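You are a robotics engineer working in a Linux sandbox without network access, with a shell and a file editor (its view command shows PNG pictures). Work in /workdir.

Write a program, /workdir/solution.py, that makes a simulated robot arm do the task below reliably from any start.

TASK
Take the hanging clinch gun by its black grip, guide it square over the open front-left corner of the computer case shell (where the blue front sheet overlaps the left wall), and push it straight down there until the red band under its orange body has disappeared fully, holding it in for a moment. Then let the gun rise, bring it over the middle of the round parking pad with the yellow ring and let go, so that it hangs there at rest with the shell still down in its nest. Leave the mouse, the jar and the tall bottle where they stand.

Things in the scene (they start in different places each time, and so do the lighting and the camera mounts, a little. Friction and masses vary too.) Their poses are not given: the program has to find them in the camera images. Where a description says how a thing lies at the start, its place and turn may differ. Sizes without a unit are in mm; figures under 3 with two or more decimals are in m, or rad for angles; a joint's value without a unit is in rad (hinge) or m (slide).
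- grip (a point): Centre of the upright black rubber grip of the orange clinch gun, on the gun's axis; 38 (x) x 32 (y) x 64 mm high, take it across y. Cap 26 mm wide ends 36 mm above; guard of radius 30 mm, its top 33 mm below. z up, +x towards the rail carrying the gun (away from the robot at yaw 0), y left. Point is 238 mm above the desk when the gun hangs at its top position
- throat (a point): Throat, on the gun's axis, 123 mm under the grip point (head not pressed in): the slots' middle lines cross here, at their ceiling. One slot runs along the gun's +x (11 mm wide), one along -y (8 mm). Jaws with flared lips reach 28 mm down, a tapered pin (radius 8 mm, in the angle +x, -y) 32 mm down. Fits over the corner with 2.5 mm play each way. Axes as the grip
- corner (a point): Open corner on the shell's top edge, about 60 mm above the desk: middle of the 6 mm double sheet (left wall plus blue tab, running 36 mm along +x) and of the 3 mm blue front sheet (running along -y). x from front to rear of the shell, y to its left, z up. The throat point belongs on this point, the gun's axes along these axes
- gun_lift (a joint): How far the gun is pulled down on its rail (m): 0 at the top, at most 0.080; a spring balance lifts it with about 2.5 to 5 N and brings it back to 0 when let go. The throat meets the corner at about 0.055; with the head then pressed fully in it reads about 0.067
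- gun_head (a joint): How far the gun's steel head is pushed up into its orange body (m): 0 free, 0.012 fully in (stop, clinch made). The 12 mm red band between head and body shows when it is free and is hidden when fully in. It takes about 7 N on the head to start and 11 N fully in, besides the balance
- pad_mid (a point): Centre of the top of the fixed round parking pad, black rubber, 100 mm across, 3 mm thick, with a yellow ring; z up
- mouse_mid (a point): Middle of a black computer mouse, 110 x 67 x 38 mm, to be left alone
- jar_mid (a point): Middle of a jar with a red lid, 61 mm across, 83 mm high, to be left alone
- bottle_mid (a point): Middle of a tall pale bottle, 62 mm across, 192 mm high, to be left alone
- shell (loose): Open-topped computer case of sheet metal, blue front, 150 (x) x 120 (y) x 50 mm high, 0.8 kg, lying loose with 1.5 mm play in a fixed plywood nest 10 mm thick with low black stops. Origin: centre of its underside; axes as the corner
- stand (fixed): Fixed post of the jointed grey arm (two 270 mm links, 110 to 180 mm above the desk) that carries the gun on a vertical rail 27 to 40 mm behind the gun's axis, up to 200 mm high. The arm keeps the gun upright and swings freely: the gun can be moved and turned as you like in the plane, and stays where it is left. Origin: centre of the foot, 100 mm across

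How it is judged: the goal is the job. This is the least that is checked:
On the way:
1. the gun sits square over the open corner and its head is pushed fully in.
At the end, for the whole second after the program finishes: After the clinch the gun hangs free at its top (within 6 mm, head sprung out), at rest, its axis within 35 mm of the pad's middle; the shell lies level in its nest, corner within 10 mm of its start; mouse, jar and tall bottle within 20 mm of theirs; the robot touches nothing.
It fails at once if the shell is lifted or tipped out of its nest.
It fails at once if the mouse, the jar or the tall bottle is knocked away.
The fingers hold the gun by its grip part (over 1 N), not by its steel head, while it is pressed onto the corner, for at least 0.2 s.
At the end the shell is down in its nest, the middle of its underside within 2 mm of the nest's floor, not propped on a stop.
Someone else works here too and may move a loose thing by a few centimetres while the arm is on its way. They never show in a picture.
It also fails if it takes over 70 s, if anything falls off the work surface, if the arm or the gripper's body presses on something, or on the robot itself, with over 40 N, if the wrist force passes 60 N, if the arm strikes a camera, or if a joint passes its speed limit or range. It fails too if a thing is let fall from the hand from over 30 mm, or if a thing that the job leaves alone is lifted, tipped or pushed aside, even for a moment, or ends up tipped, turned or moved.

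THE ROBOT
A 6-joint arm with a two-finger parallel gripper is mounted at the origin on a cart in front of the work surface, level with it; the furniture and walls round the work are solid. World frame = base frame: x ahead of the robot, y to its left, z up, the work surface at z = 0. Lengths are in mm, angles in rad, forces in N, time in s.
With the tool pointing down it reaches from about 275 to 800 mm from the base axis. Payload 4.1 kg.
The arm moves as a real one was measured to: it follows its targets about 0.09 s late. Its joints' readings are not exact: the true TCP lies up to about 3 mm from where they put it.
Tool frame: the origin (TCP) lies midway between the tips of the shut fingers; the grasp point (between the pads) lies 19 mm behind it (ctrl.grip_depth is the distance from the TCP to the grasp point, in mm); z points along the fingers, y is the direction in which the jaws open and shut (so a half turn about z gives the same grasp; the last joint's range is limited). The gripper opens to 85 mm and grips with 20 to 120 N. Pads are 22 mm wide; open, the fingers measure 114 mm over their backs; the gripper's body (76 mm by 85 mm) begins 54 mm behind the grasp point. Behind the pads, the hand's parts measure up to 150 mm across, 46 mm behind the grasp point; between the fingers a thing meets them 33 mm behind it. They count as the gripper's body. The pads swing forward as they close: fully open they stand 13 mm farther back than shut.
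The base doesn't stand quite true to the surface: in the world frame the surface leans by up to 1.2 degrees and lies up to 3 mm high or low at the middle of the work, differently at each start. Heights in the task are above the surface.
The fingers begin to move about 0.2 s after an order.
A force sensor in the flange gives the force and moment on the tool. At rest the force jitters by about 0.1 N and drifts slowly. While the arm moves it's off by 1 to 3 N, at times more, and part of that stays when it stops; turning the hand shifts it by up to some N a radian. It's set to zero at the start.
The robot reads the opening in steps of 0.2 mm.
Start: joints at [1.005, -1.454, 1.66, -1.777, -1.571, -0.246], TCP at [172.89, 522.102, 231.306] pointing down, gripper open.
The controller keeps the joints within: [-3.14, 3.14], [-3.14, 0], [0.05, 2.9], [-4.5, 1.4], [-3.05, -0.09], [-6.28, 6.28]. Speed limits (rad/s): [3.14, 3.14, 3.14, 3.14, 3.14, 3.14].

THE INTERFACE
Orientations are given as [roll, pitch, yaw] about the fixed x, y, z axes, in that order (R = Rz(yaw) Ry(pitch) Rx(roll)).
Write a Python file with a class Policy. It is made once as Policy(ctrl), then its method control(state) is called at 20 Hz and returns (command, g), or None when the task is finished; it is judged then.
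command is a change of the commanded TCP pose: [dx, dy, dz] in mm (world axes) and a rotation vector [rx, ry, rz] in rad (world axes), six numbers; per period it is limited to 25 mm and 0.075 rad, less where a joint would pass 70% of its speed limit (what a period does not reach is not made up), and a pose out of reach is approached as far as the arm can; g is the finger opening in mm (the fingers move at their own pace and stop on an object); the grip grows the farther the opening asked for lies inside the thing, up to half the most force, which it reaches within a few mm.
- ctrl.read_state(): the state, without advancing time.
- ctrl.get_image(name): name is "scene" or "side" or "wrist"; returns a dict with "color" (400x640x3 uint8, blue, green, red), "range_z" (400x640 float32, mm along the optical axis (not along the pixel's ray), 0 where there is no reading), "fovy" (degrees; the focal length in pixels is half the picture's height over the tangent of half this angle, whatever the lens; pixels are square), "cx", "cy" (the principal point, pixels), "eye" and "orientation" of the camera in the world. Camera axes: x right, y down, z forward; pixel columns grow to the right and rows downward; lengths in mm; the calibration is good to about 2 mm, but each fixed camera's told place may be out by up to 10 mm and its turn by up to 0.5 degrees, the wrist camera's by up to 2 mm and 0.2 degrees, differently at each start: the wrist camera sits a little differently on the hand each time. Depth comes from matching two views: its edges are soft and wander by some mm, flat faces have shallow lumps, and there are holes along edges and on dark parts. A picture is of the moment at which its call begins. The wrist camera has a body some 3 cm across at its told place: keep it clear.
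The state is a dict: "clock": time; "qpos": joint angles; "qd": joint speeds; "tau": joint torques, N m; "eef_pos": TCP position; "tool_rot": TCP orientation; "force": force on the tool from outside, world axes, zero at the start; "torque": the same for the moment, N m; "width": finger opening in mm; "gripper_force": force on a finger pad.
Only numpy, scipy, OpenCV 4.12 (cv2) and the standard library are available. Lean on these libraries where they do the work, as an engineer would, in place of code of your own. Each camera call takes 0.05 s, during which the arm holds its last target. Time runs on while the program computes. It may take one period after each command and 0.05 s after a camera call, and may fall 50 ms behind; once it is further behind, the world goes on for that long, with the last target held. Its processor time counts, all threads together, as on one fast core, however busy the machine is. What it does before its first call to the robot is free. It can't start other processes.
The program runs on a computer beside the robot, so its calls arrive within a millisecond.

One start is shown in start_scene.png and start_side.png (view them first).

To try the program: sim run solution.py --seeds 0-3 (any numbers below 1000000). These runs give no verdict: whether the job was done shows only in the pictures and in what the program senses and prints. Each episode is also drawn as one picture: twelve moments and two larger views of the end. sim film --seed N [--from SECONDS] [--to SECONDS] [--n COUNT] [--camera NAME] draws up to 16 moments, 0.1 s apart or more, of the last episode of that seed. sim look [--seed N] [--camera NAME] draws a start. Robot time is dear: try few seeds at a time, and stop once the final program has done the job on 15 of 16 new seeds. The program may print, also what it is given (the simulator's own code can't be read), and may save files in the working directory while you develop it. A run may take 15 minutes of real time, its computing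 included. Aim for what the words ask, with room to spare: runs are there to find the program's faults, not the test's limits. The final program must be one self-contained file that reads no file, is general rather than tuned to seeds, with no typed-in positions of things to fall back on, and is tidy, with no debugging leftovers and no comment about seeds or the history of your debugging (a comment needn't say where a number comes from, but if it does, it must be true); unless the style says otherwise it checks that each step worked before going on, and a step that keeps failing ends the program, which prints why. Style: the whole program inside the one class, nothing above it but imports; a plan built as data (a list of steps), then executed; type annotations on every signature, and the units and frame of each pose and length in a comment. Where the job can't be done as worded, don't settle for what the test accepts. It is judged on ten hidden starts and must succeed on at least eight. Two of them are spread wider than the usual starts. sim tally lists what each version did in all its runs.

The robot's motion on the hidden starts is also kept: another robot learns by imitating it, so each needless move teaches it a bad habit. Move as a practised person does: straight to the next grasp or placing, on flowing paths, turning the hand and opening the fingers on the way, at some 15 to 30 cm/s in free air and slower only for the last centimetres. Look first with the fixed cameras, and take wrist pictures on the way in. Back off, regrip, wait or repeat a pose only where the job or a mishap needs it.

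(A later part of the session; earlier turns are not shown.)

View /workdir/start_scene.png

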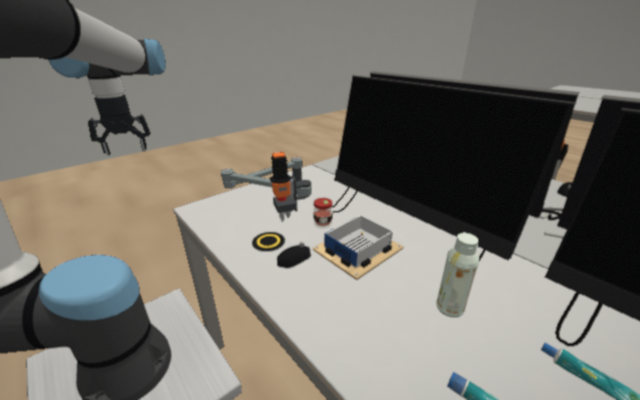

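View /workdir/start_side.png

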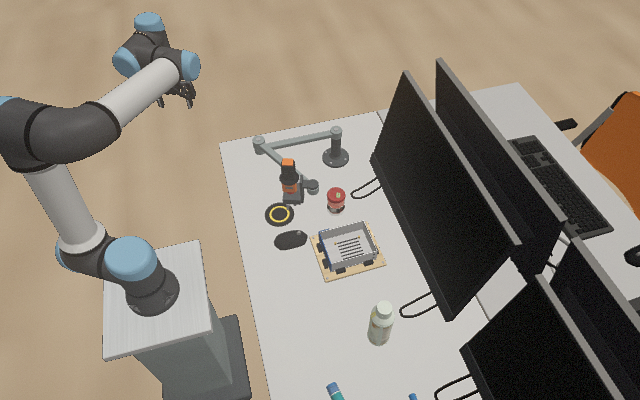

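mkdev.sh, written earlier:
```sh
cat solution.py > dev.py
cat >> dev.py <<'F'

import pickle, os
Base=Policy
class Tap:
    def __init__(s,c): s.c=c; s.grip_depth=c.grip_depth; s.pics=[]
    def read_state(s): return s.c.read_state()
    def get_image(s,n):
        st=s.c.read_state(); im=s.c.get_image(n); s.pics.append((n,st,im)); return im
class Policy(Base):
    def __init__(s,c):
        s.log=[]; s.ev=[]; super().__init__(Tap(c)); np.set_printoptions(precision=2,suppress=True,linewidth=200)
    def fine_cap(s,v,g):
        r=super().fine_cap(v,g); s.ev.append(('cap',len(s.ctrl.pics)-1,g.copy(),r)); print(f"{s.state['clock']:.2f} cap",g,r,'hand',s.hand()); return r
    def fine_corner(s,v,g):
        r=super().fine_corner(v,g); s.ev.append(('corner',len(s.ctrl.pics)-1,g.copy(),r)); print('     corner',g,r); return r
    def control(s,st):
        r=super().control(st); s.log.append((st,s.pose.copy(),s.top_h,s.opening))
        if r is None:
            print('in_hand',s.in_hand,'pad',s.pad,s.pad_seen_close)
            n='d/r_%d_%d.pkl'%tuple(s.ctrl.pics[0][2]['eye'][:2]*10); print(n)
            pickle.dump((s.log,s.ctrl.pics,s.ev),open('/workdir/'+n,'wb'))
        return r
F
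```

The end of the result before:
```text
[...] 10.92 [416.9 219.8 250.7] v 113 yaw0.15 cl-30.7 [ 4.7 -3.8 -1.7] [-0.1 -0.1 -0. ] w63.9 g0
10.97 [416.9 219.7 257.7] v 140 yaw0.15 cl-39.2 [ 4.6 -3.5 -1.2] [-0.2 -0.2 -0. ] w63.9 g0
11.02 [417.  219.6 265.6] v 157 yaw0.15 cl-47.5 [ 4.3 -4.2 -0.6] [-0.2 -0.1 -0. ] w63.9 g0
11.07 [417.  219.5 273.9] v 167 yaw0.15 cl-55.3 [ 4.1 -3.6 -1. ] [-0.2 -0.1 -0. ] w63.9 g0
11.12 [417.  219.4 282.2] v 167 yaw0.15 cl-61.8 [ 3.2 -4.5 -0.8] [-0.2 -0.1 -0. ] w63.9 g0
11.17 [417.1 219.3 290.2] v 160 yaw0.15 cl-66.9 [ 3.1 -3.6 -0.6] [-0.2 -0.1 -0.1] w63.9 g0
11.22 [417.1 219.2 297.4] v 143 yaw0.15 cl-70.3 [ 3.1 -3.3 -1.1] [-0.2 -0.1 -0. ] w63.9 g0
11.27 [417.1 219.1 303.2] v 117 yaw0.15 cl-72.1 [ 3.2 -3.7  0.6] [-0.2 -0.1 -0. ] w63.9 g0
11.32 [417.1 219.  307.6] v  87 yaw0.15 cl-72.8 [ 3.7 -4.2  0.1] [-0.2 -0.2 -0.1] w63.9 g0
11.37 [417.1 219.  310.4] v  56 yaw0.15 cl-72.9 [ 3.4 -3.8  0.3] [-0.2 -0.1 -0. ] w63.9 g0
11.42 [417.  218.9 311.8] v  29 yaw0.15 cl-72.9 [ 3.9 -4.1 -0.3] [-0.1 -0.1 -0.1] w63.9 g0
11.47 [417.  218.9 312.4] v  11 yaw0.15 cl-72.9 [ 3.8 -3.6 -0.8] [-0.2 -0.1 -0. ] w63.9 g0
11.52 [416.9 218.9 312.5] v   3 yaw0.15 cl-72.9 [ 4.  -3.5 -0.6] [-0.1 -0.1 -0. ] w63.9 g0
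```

```bash
cd /workdir; cat > vw.py <<'E'
from u import *
import sys
log,pics,ev=pickle.load(open(sys.argv[1],'rb'))
I=[np.clip(im['color']*1.4,0,255).astype('u1') for n,st,im in pics if n=='wrist']
while len(I)%3: I.append(I[0]*0)
cv2.imwrite('a.png',np.vstack([np.hstack(I[i:i+3]) for i in range(0,len(I),3)]))
E
python3 vw.py d/r_3067_-7179.pkl; sim film --seed 0 --from 4.8 --to 8.6 --n 6 --camera scene
```

View /workdir/a.png

View /workdir/pics/film_8_0.png

```text
picture: /workdir/pics/part_0_0.png
```

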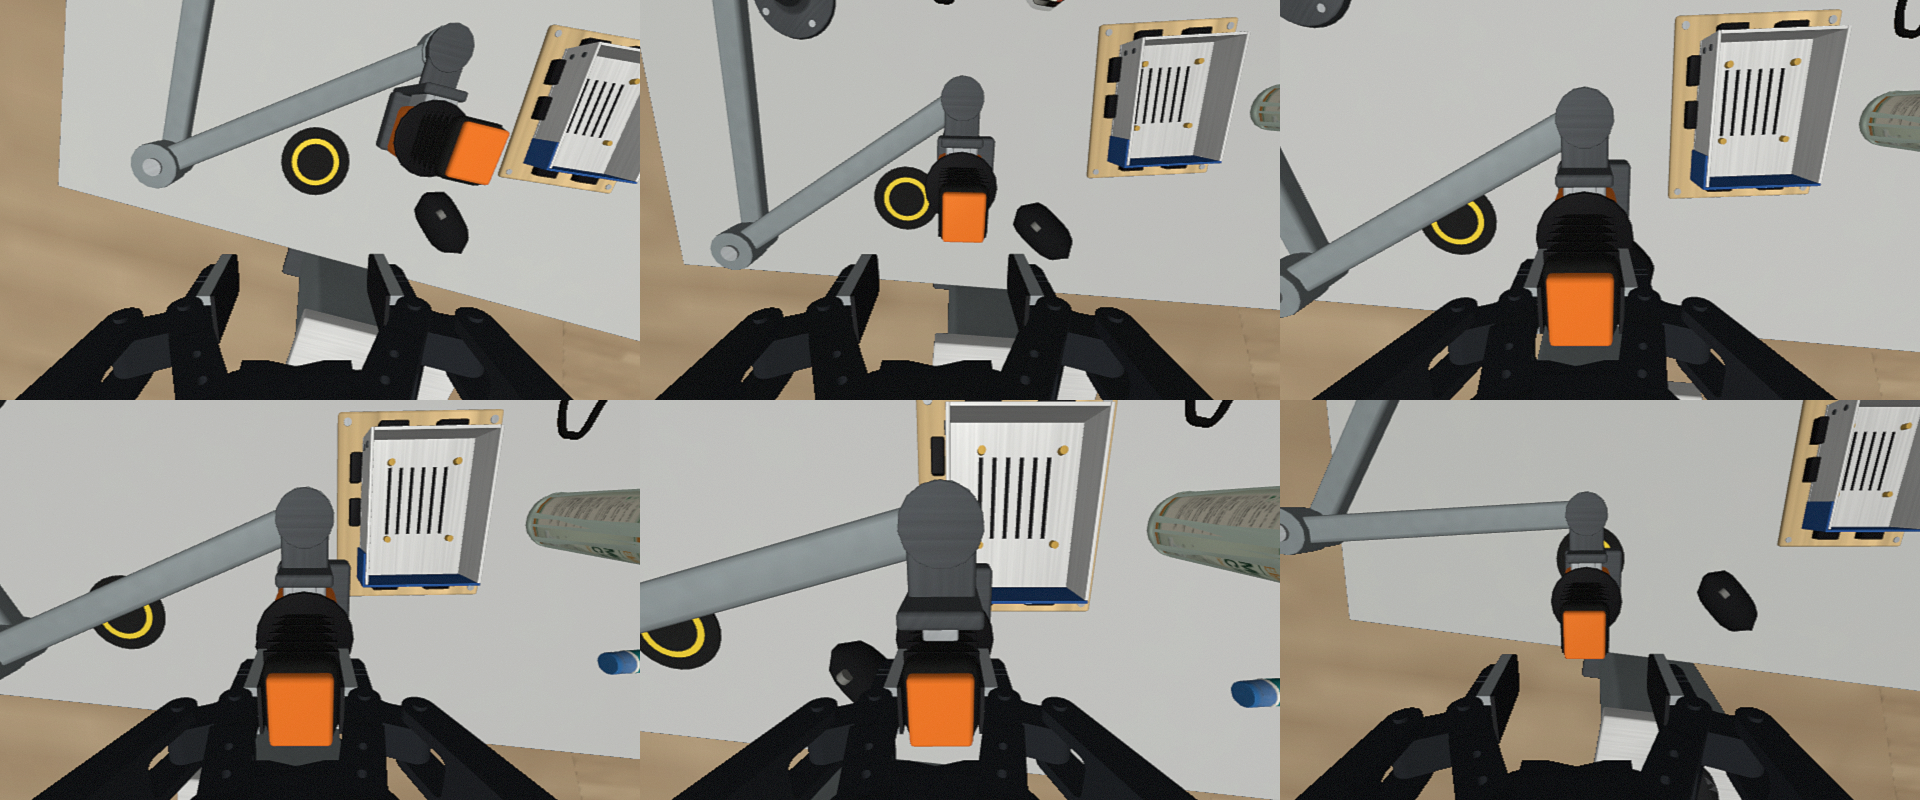

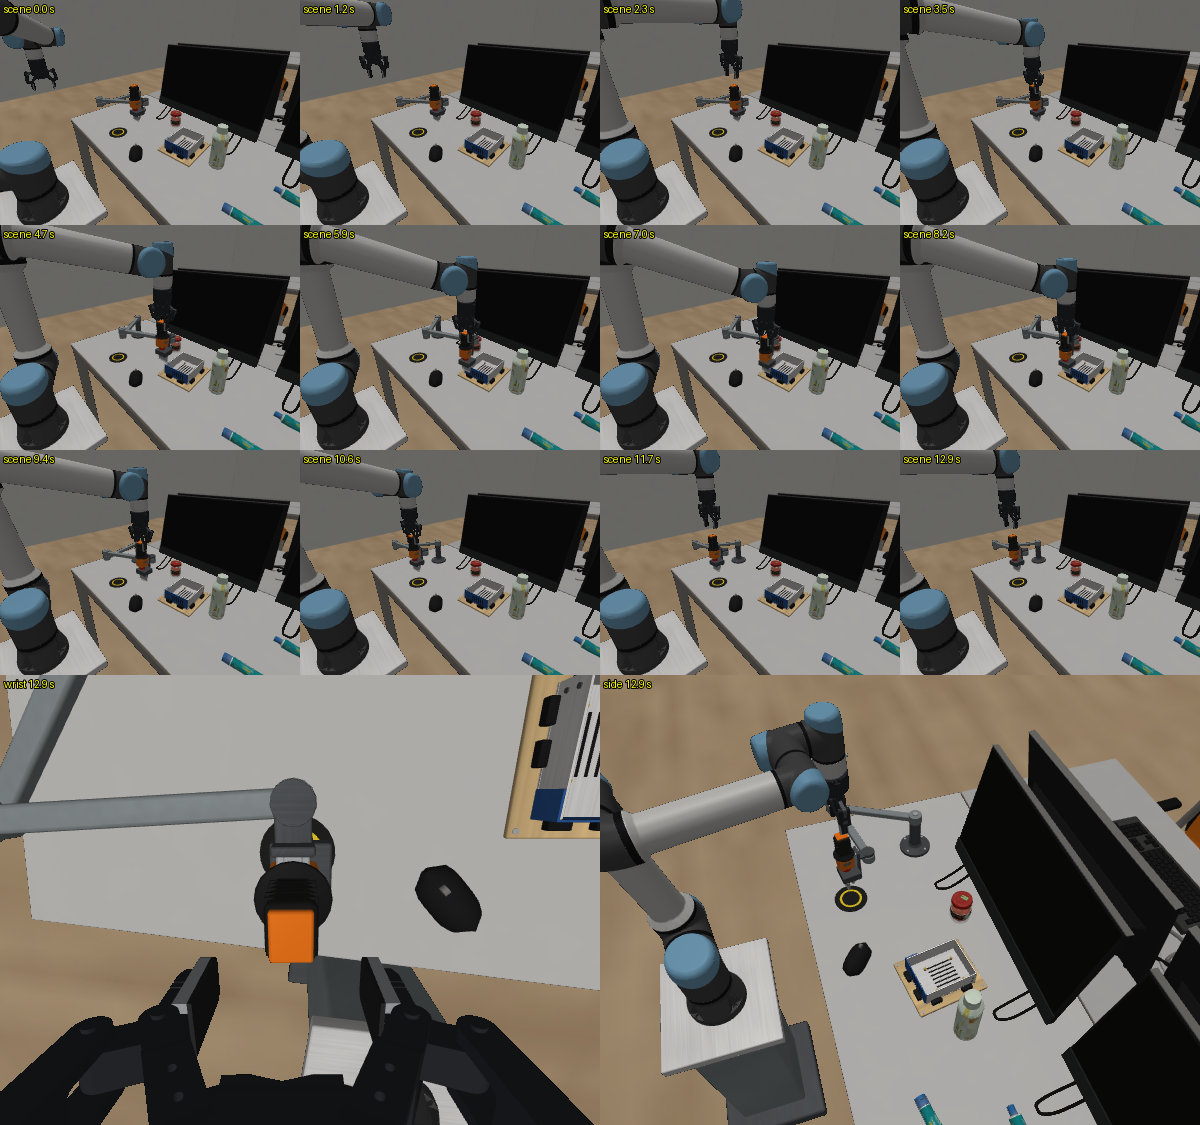

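```bash
cd /workdir; python3 - <<'E'
s=open('solution.py').read()
def rep(a,b):
    global s
    assert s.count(a)==1,a
    s=s.replace(a,b)
rep('''self.carry_to_corner, 3, None),''','''self.carry_to_corner, 3, self.regain),''')
rep('''self.carry_to_pad, 3, None),''','''self.carry_to_pad, 3, self.regain),''')
rep('''("clinch the corner", self.clinch, 4,''','''("clinch the corner", self.clinch, 3,''')
rep('''            gun = self.rough_gun([view])
            cap = None if gun is None else self.fine_cap(view, gun)
            if cap is not None:
                self.gun = np.r_[cap[:2], gun[2]]
                self.move_across''','''            cap = self.note_gun(view)
            if cap is not None:
                self.move_across''')
rep('''            return "the wrist camera does not see the cap"
        yield from self.until_within(8.0)
''','''            return "the wrist camera does not see the cap"
        self.note_corner(view)
        yield from self.until_within(8.0)
''')
rep('''        self.top_h = self.GRIP_H + self.GRASP_ABOVE_GRIP - self.ctrl.grip_depth
''','''        self.in_hand, self.top_h = np.zeros(2), self.grasp_h
''')
rep('''        self.top_h = self.GRIP_H + self.GRASP_ABOVE_GRIP - ctrl.grip_depth  # TCP with the gun at its top (desk h, mm)
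''','''        self.grasp_h = self.GRIP_H + self.GRASP_ABOVE_GRIP - ctrl.grip_depth  # TCP at the grasp (desk h, mm)
        self.top_h = self.grasp_h  # TCP with the held gun at its top, as last measured (desk h, mm)
''')
rep('''        view = self.look("wrist")
        gun = self.rough_gun([view])
        cap = None if gun is None else self.fine_cap(view, gun)
        if cap is None:
            return "the wrist camera does not see the cap"
        self.gun = np.r_[cap[:2], gun[2]]
''','''        cap = self.note_gun(self.look("wrist"))
        if cap is None:
            return "the wrist camera does not see the cap"
''')
rep('''    def note_pad(self''','''    def note_gun(self, view: SimpleNamespace) -> Optional[np.ndarray]:
        """Update the free gun's place from a wrist picture; returns the cap's [x, y, h] if it was seen."""
        gun = self.rough_gun([view])
        cap = None if gun is None else self.fine_cap(view, gun)
        if cap is not None:
            self.gun = np.r_[cap[:2], gun[2]]
        return cap

    def note_corner(self, view: SimpleNamespace) -> bool:
        """Update the corner's place from a wrist picture, if enough of the rim shows."""
        corner = self.fine_corner(view, self.corner)
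        if corner is not None:
            self.corner = corner
        return corner is not None

    def note_pad(self''')
rep('''        corner = self.fine_corner(view, self.corner)
        if cap is None:
            return "the wrist camera does not see the cap"
        if corner is None:
''','''        if cap is None:
            return "the wrist camera does not see the cap"
        if not self.note_corner(view):
''')
rep('''        self.corner = corner
        self.move_across(self.hand_place(corner)''','''        self.move_across(self.hand_place(self.corner)''')
rep('''        yield from self.wait(0.3)
        if cap is None or''','''        self.note_corner(view)
        yield from self.wait(0.25)
        if cap is None or''')
rep('''        print(f"Pressed with {push:.0f} N, the gun {lift:.1f} mm down.")
''','''        off = np.linalg.norm(cap[:2] - self.corner[:2])
        print(f"Pressed with {push:.0f} N, the gun {lift:.1f} mm down and {off:.1f} mm from the corner.")
        self.top_h = self.hand()[2] + lift
        if off > 6.0:
            return "the gun is not over the corner"
''')
rep('''            return "the head is not fully in on the corner"
        self.top_h = self.hand()[2] + lift
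''','''            return "the head is not fully in"
''')
rep('''self.SEAT_LIFT, self.FULL_LIFT - 1.0],
                              [70.0, 40.0, 40.0, 6.0])''','''self.SEAT_LIFT + 2.0, self.FULL_LIFT + 0.5],
                              [70.0, 45.0, 45.0, 6.0])''')
rep("PRESS_FORCE = 24.0","PRESS_FORCE = 22.0")
rep('''    def rise_and_realign(self) -> Motion:
        """Lift the gun off the shell and measure the two again."""
        yield from self.rise()
        yield from self.settle()
''','''    def regain(self) -> Motion:
        """Take the gun again if it has slipped; if it is still held, find the shell afresh."""
        if self.holding():
            corner = self.rough_corner([self.look("wrist")])
            if corner is not None:
                self.corner = corner
        else:
            yield from self.withdraw()
            yield from self.reach()

    def rise_and_realign(self) -> Motion:
        """Lift the gun off the shell and measure the two again."""
        yield from self.rise()
        yield from self.settle()
        if not self.holding():
            yield from self.regain()
''')
rep('''            self.in_hand = np.zeros(2)
            yield from self.carry_to_pad()''','''            yield from self.carry_to_pad()''')
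rep('''(view.saturation > 55)
                                      & (view.value > 30) & (view.height > 20.0)''','''(view.saturation > 45)
                                      & (view.value > 35) & (view.height > 30.0)''')
rep("self.densest(blue, 60.0, 40)","self.densest(blue, 60.0, 25)")
open('solution.py','w').write(s)
m=open('mkdev.sh').read()
m=m.replace("    def control(s,st):","    def carry_to_pad(s):\n        s.ctrl.get_image('scene')\n        return (yield from super().carry_to_pad())\n    def control(s,st):")
open('mkdev.sh','w').write(m)
E
python3 off.py | grep -v '^   ' | cut -c1-110; sh mkdev.sh; rm d/r_*; sim run dev.py --seeds 2; sim run dev.py --seeds 9-10;  sim run dev.py --seeds 12-13
```

```text
0 [488.986 146.266   0.053] [502.75  -64.945   0.105] [418. 218.] 0.213 [array([486.712, 151.92 ,   0.069]), a
1 [463.483 166.888  -0.155] [ 413.096 -111.056   -0.052] [482. 266.] 0.117 [array([468.495, 170.203,  -0.127])
2 [391.92  243.768  -0.391] [ 420.921 -121.557    0.105] [462. 238.] 0.11 [array([392.596, 245.462,  -0.371]),
3 [527.576  91.196   0.371] [521.621 -76.261  -0.052] [414. 290.] 0.108 [array([525.344,  91.635,   0.411]), a
4 [435.874  96.423  -0.211] [458.212 -80.415   0.105] [502. 234.] 0.107 [array([436.233, 103.781,  -0.199]), a
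5 [388.6   203.747  -0.197] [424.899  76.482  -0.262] [462. 226.] 0.106 [array([386.463, 208.17 ,  -0.173]), a
[498.597 165.914  -0.053] None None [418. 222.] [0.005 0.007 0.005 0.004]
[498.055 150.798   0.074] [497.173 150.858 273.438] [506.071 -63.501   0.145] [418. 218.] [0.006 0.006 0.009 0
[496.975 152.314   0.094] [497.772 152.377 273.444] [508.146 -61.8     0.146] [418. 222.] [0.005 0.006 0.009 0
[496.037 152.52    0.503] [497.511 152.443 273.398] [508.372 -61.502   0.14 ] [418. 222.] [0.006 0.006 0.008 0
[496.912 152.199   0.094] [497.694 152.43  273.447] [508.078 -61.855   0.147] [418. 222.] [0.005 0.006 0.008 0
[495.874 149.927   0.074] [496.816 150.749 273.396] [507.061 -62.948   0.146] [418. 222.] [0.005 0.006 0.008 0
None None [507.134 -62.937   0.145] [418. 222.] [0.006 0.    0.008 0.004]
None None [506.56  -63.377   0.145] [418. 218.] [0.006 0.    0.008 0.004]
seed 2: ran (13.1 s, 0.05 s of it while the program computed)
  peaks (forces smoothed over 0.04 s; joint_speed as a share of its limit): {'wrist_N': 31.88, 'joint_speed': 0.21}
  printed:
    1.70 cap [464.01 161.89  -0.19] [463.51 161.22 273.02] hand [402.44 241.67 304.97   0.07]
    2.10 cap [464.05 159.76  -0.18] [463.57 159.86 273.02] hand [457.72 169.54 304.6   -0.17]
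         corner [ 412.15 -109.07   -0.05] [ 416.51 -118.55   -0.04]
    4.30 cap [437.72   5.4   -0.11] [437.64   4.65 270.29] hand [436.07  -4.64 228.58  -0.1 ]
         corner [ 416.51 -118.55   -0.04] [ 415.8  -119.39   -0.04]
    4.65 cap [426.57 -59.61  -0.07] [426.67 -59.87 270.25] hand [424.79 -68.9  228.51  -0.07]
         corner [ 415.8  -119.39   -0.04] [ 415.53 -119.99   -0.04]
    7.30 cap [ 416.53 -120.47   -0.04] [ 416.28 -120.34  206.74] hand [ 416.45 -119.47  164.27   -0.04]
         corner [ 415.53 -119.99   -0.04] [ 414.76 -119.61   -0.04]
    Pressed with 29 N, the gun 67.3 mm down and 1.7 mm from the corner.
    11.75 cap [486.93 254.08  -0.04] [485.82 254.25 272.97] hand [485.97 255.02 305.05  -0.04]
    The gun hangs 0.3 mm from the pad's middle, 1.0 mm down.
    Corner clinched and gun parked.
    in_hand [ 0.13 -1.  ] pad [486. 254.] True
    d/r_3259_-7194.pkl
seed 2 drawn, picture: /workdir/pics/film_9_2.png
1 run
seed 9: ran (12.77 s, 0.07 s of it while the program computed)
  peaks (forces smoothed over 0.04 s; joint_speed as a share of its limit): {'wrist_N': 27.59, 'joint_speed': 0.2}
  printed:
    2.07 cap [540.4   92.5    0.38] [540.7   90.74 274.51] hand [467.46 164.38 304.98   0.5 ]
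    2.47 cap [541.44  90.7    0.39] [540.77  90.05 274.5 ] hand [532.03  97.35 305.06   0.38]
         corner [518.48 -80.51   0.  ] [530.09 -84.23  -0.03]
    4.17 cap [537.97  41.92   0.27] [538.05  40.25 271.68] hand [537.41  31.7  228.63   0.25]
         corner [530.09 -84.23  -0.03] [528.2  -84.88  -0.03]
    4.52 cap [533.26 -24.74   0.12] [533.39 -24.9  271.5 ] hand [532.57 -33.16 228.58   0.09]
         corner [528.2  -84.88  -0.03] [527.77 -85.2   -0.03]
    6.97 cap [528.7  -85.54  -0.03] [528.33 -85.54 207.77] hand [529.01 -83.75 164.62  -0.03]
         corner [527.77 -85.2   -0.03] [527.14 -84.62  -0.03]
    Pressed with 24 N, the gun 66.2 mm down and 1.5 mm from the corner.
    11.42 cap [418.89 281.99  -0.01] [417.64 282.26 274.44] hand [418.36 283.83 305.04  -0.03]
    The gun hangs 0.4 mm from the pad's middle, -0.4 mm down.
    Corner clinched and gun parked.
    in_hand [-0.27 -1.81] pad [418. 282.] True
    d/r_3395_-7140.pkl
seed 10: ran (12.27 s, 0.07 s of it while the program computed)
  peaks (forces smoothed over 0.04 s; joint_speed as a share of its limit): {'wrist_N': 31.74, 'joint_speed': 0.26}
  printed:
    1.82 cap [439.53  94.96  -0.18] [439.13  94.14 274.02] hand [384.91 180.88 304.82   0.04]
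    2.22 cap [440.2   92.89  -0.17] [439.56  92.87 274.07] hand [433.75 102.71 305.35  -0.17]
         corner [458.49 -83.46   0.1 ] [459.64 -84.64   0.11]
    3.97 cap [446.62  32.74  -0.07] [446.91  33.22 270.99] hand [447.8   22.35 228.56  -0.06]
         corner [459.64 -84.64   0.11] [459.01 -85.42   0.11]
    4.32 cap [454.09 -33.81   0.03] [453.97 -34.06 270.92] hand [454.87 -44.92 228.57   0.05]
         corner [459.01 -85.42   0.11] [458.52 -85.95   0.11]
    6.77 cap [459.46 -86.32   0.11] [459.18 -86.1  207.37] hand [459.36 -86.59 164.74   0.11]
         corner [458.52 -85.95   0.11] [457.94 -86.25   0.11]
    Pressed with 29 N, the gun 66.6 mm down and 1.2 mm from the corner.
    10.92 cap [494.82 230.77   0.11] [493.95 230.68 274.08] hand [493.96 229.74 305.05   0.11]
    The gun hangs 0.7 mm from the pad's middle, -0.1 mm down.
    Corner clinched and gun parked.
    in_hand [0.12 0.25] pad [494. 230.] True
    d/r_3368_-6900.pkl
seed 9 drawn, picture: /workdir/pics/film_11_9.png
seed 10 drawn, picture: /workdir/pics/film_11_10.png
2 run
seed 12: ran (10.76 s, 0.06 s of it while the program computed)
  peaks (forces smoothed over 0.04 s; joint_speed as a share of its limit): {'wrist_N': 30.46, 'joint_speed': 0.21}
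  printed:
    1.46 cap [397.46 209.98  -0.2 ] [396.97 209.44 274.94] hand [337.08 283.07 305.21   0.15]
    1.86 cap [398.05 208.26  -0.2 ] [396.92 208.36 274.99] hand [390.38 215.72 304.7   -0.17]
         corner [429.18  80.15  -0.31] None
    3.36 cap [399.74 197.49  -0.21] [400.   196.93 273.88] hand [401.43 191.   229.79  -0.21]
         corner [429.18  80.15  -0.31] None
    3.71 cap [414.43 139.77  -0.26] [414.79 139.16 272.04] hand [416.96 129.75 228.54  -0.27]
         corner [429.18  80.15  -0.31] [426.45  78.74  -0.26]
    6.01 cap [427.47  78.58  -0.26] [427.28  78.37 208.1 ] hand [427.11  79.19 164.59  -0.26]
         corner [426.45  78.74  -0.26] [426.45  78.44  -0.27]
    Pressed with 27 N, the gun 65.9 mm down and 0.8 mm from the corner.
    9.41 cap [456.33 235.4   -0.22] [455.47 235.59 275.01] hand [461.69 230.63 305.03  -0.26]
    The gun hangs 8.6 mm from the pad's middle, -1.0 mm down.
    Corner clinched and gun parked.
    in_hand [ 0.5 -0.5] pad [462. 230.] True
    d/r_3119_-7039.pkl
seed 13: ran (11.76 s, 0.06 s of it while the program computed)
  peaks (forces smoothed over 0.04 s; joint_speed as a share of its limit): {'wrist_N': 27.88, 'joint_speed': 0.2}
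  printed:
    1.71 cap [485.46 183.66  -0.06] [485.03 182.81 272.39] hand [412.77 250.37 304.91   0.19]
    2.11 cap [486.26 180.83  -0.06] [485.38 180.75 272.44] hand [477.02 188.4  304.6   -0.04]
         corner [516.39  35.1   -0.1 ] None
    3.71 cap [491.08 154.79  -0.07] [491.34 153.02 270.19] hand [493.03 145.71 228.92  -0.07]
         corner [516.39  35.1   -0.1 ] [520.92  35.62  -0.09]
    4.06 cap [506.18  92.37  -0.08] [506.17  92.24 269.57] hand [508.8   84.75 228.57  -0.08]
         corner [520.92  35.62  -0.09] [519.96  34.64  -0.09]
    6.86 cap [520.9   34.55  -0.09] [520.51  34.55 206.13] hand [520.7   36.45 164.22  -0.09]
         corner [519.96  34.64  -0.09] [519.39  34.49  -0.09]
    Pressed with 25 N, the gun 67.9 mm down and 1.1 mm from the corner.
    10.41 cap [478.98 217.91  -0.08] [477.87 218.12 272.4 ] hand [477.84 219.9  305.03  -0.09]
    The gun hangs 0.2 mm from the pad's middle, 1.6 mm down.
    Corner clinched and gun parked.
    in_hand [ 0.37 -1.87] pad [478. 218.] True
    d/r_3479_-7303.pkl
seed 12 drawn, picture: /workdir/pics/film_13_12.png
seed 13 drawn, picture: /workdir/pics/film_13_13.png
2 run
```

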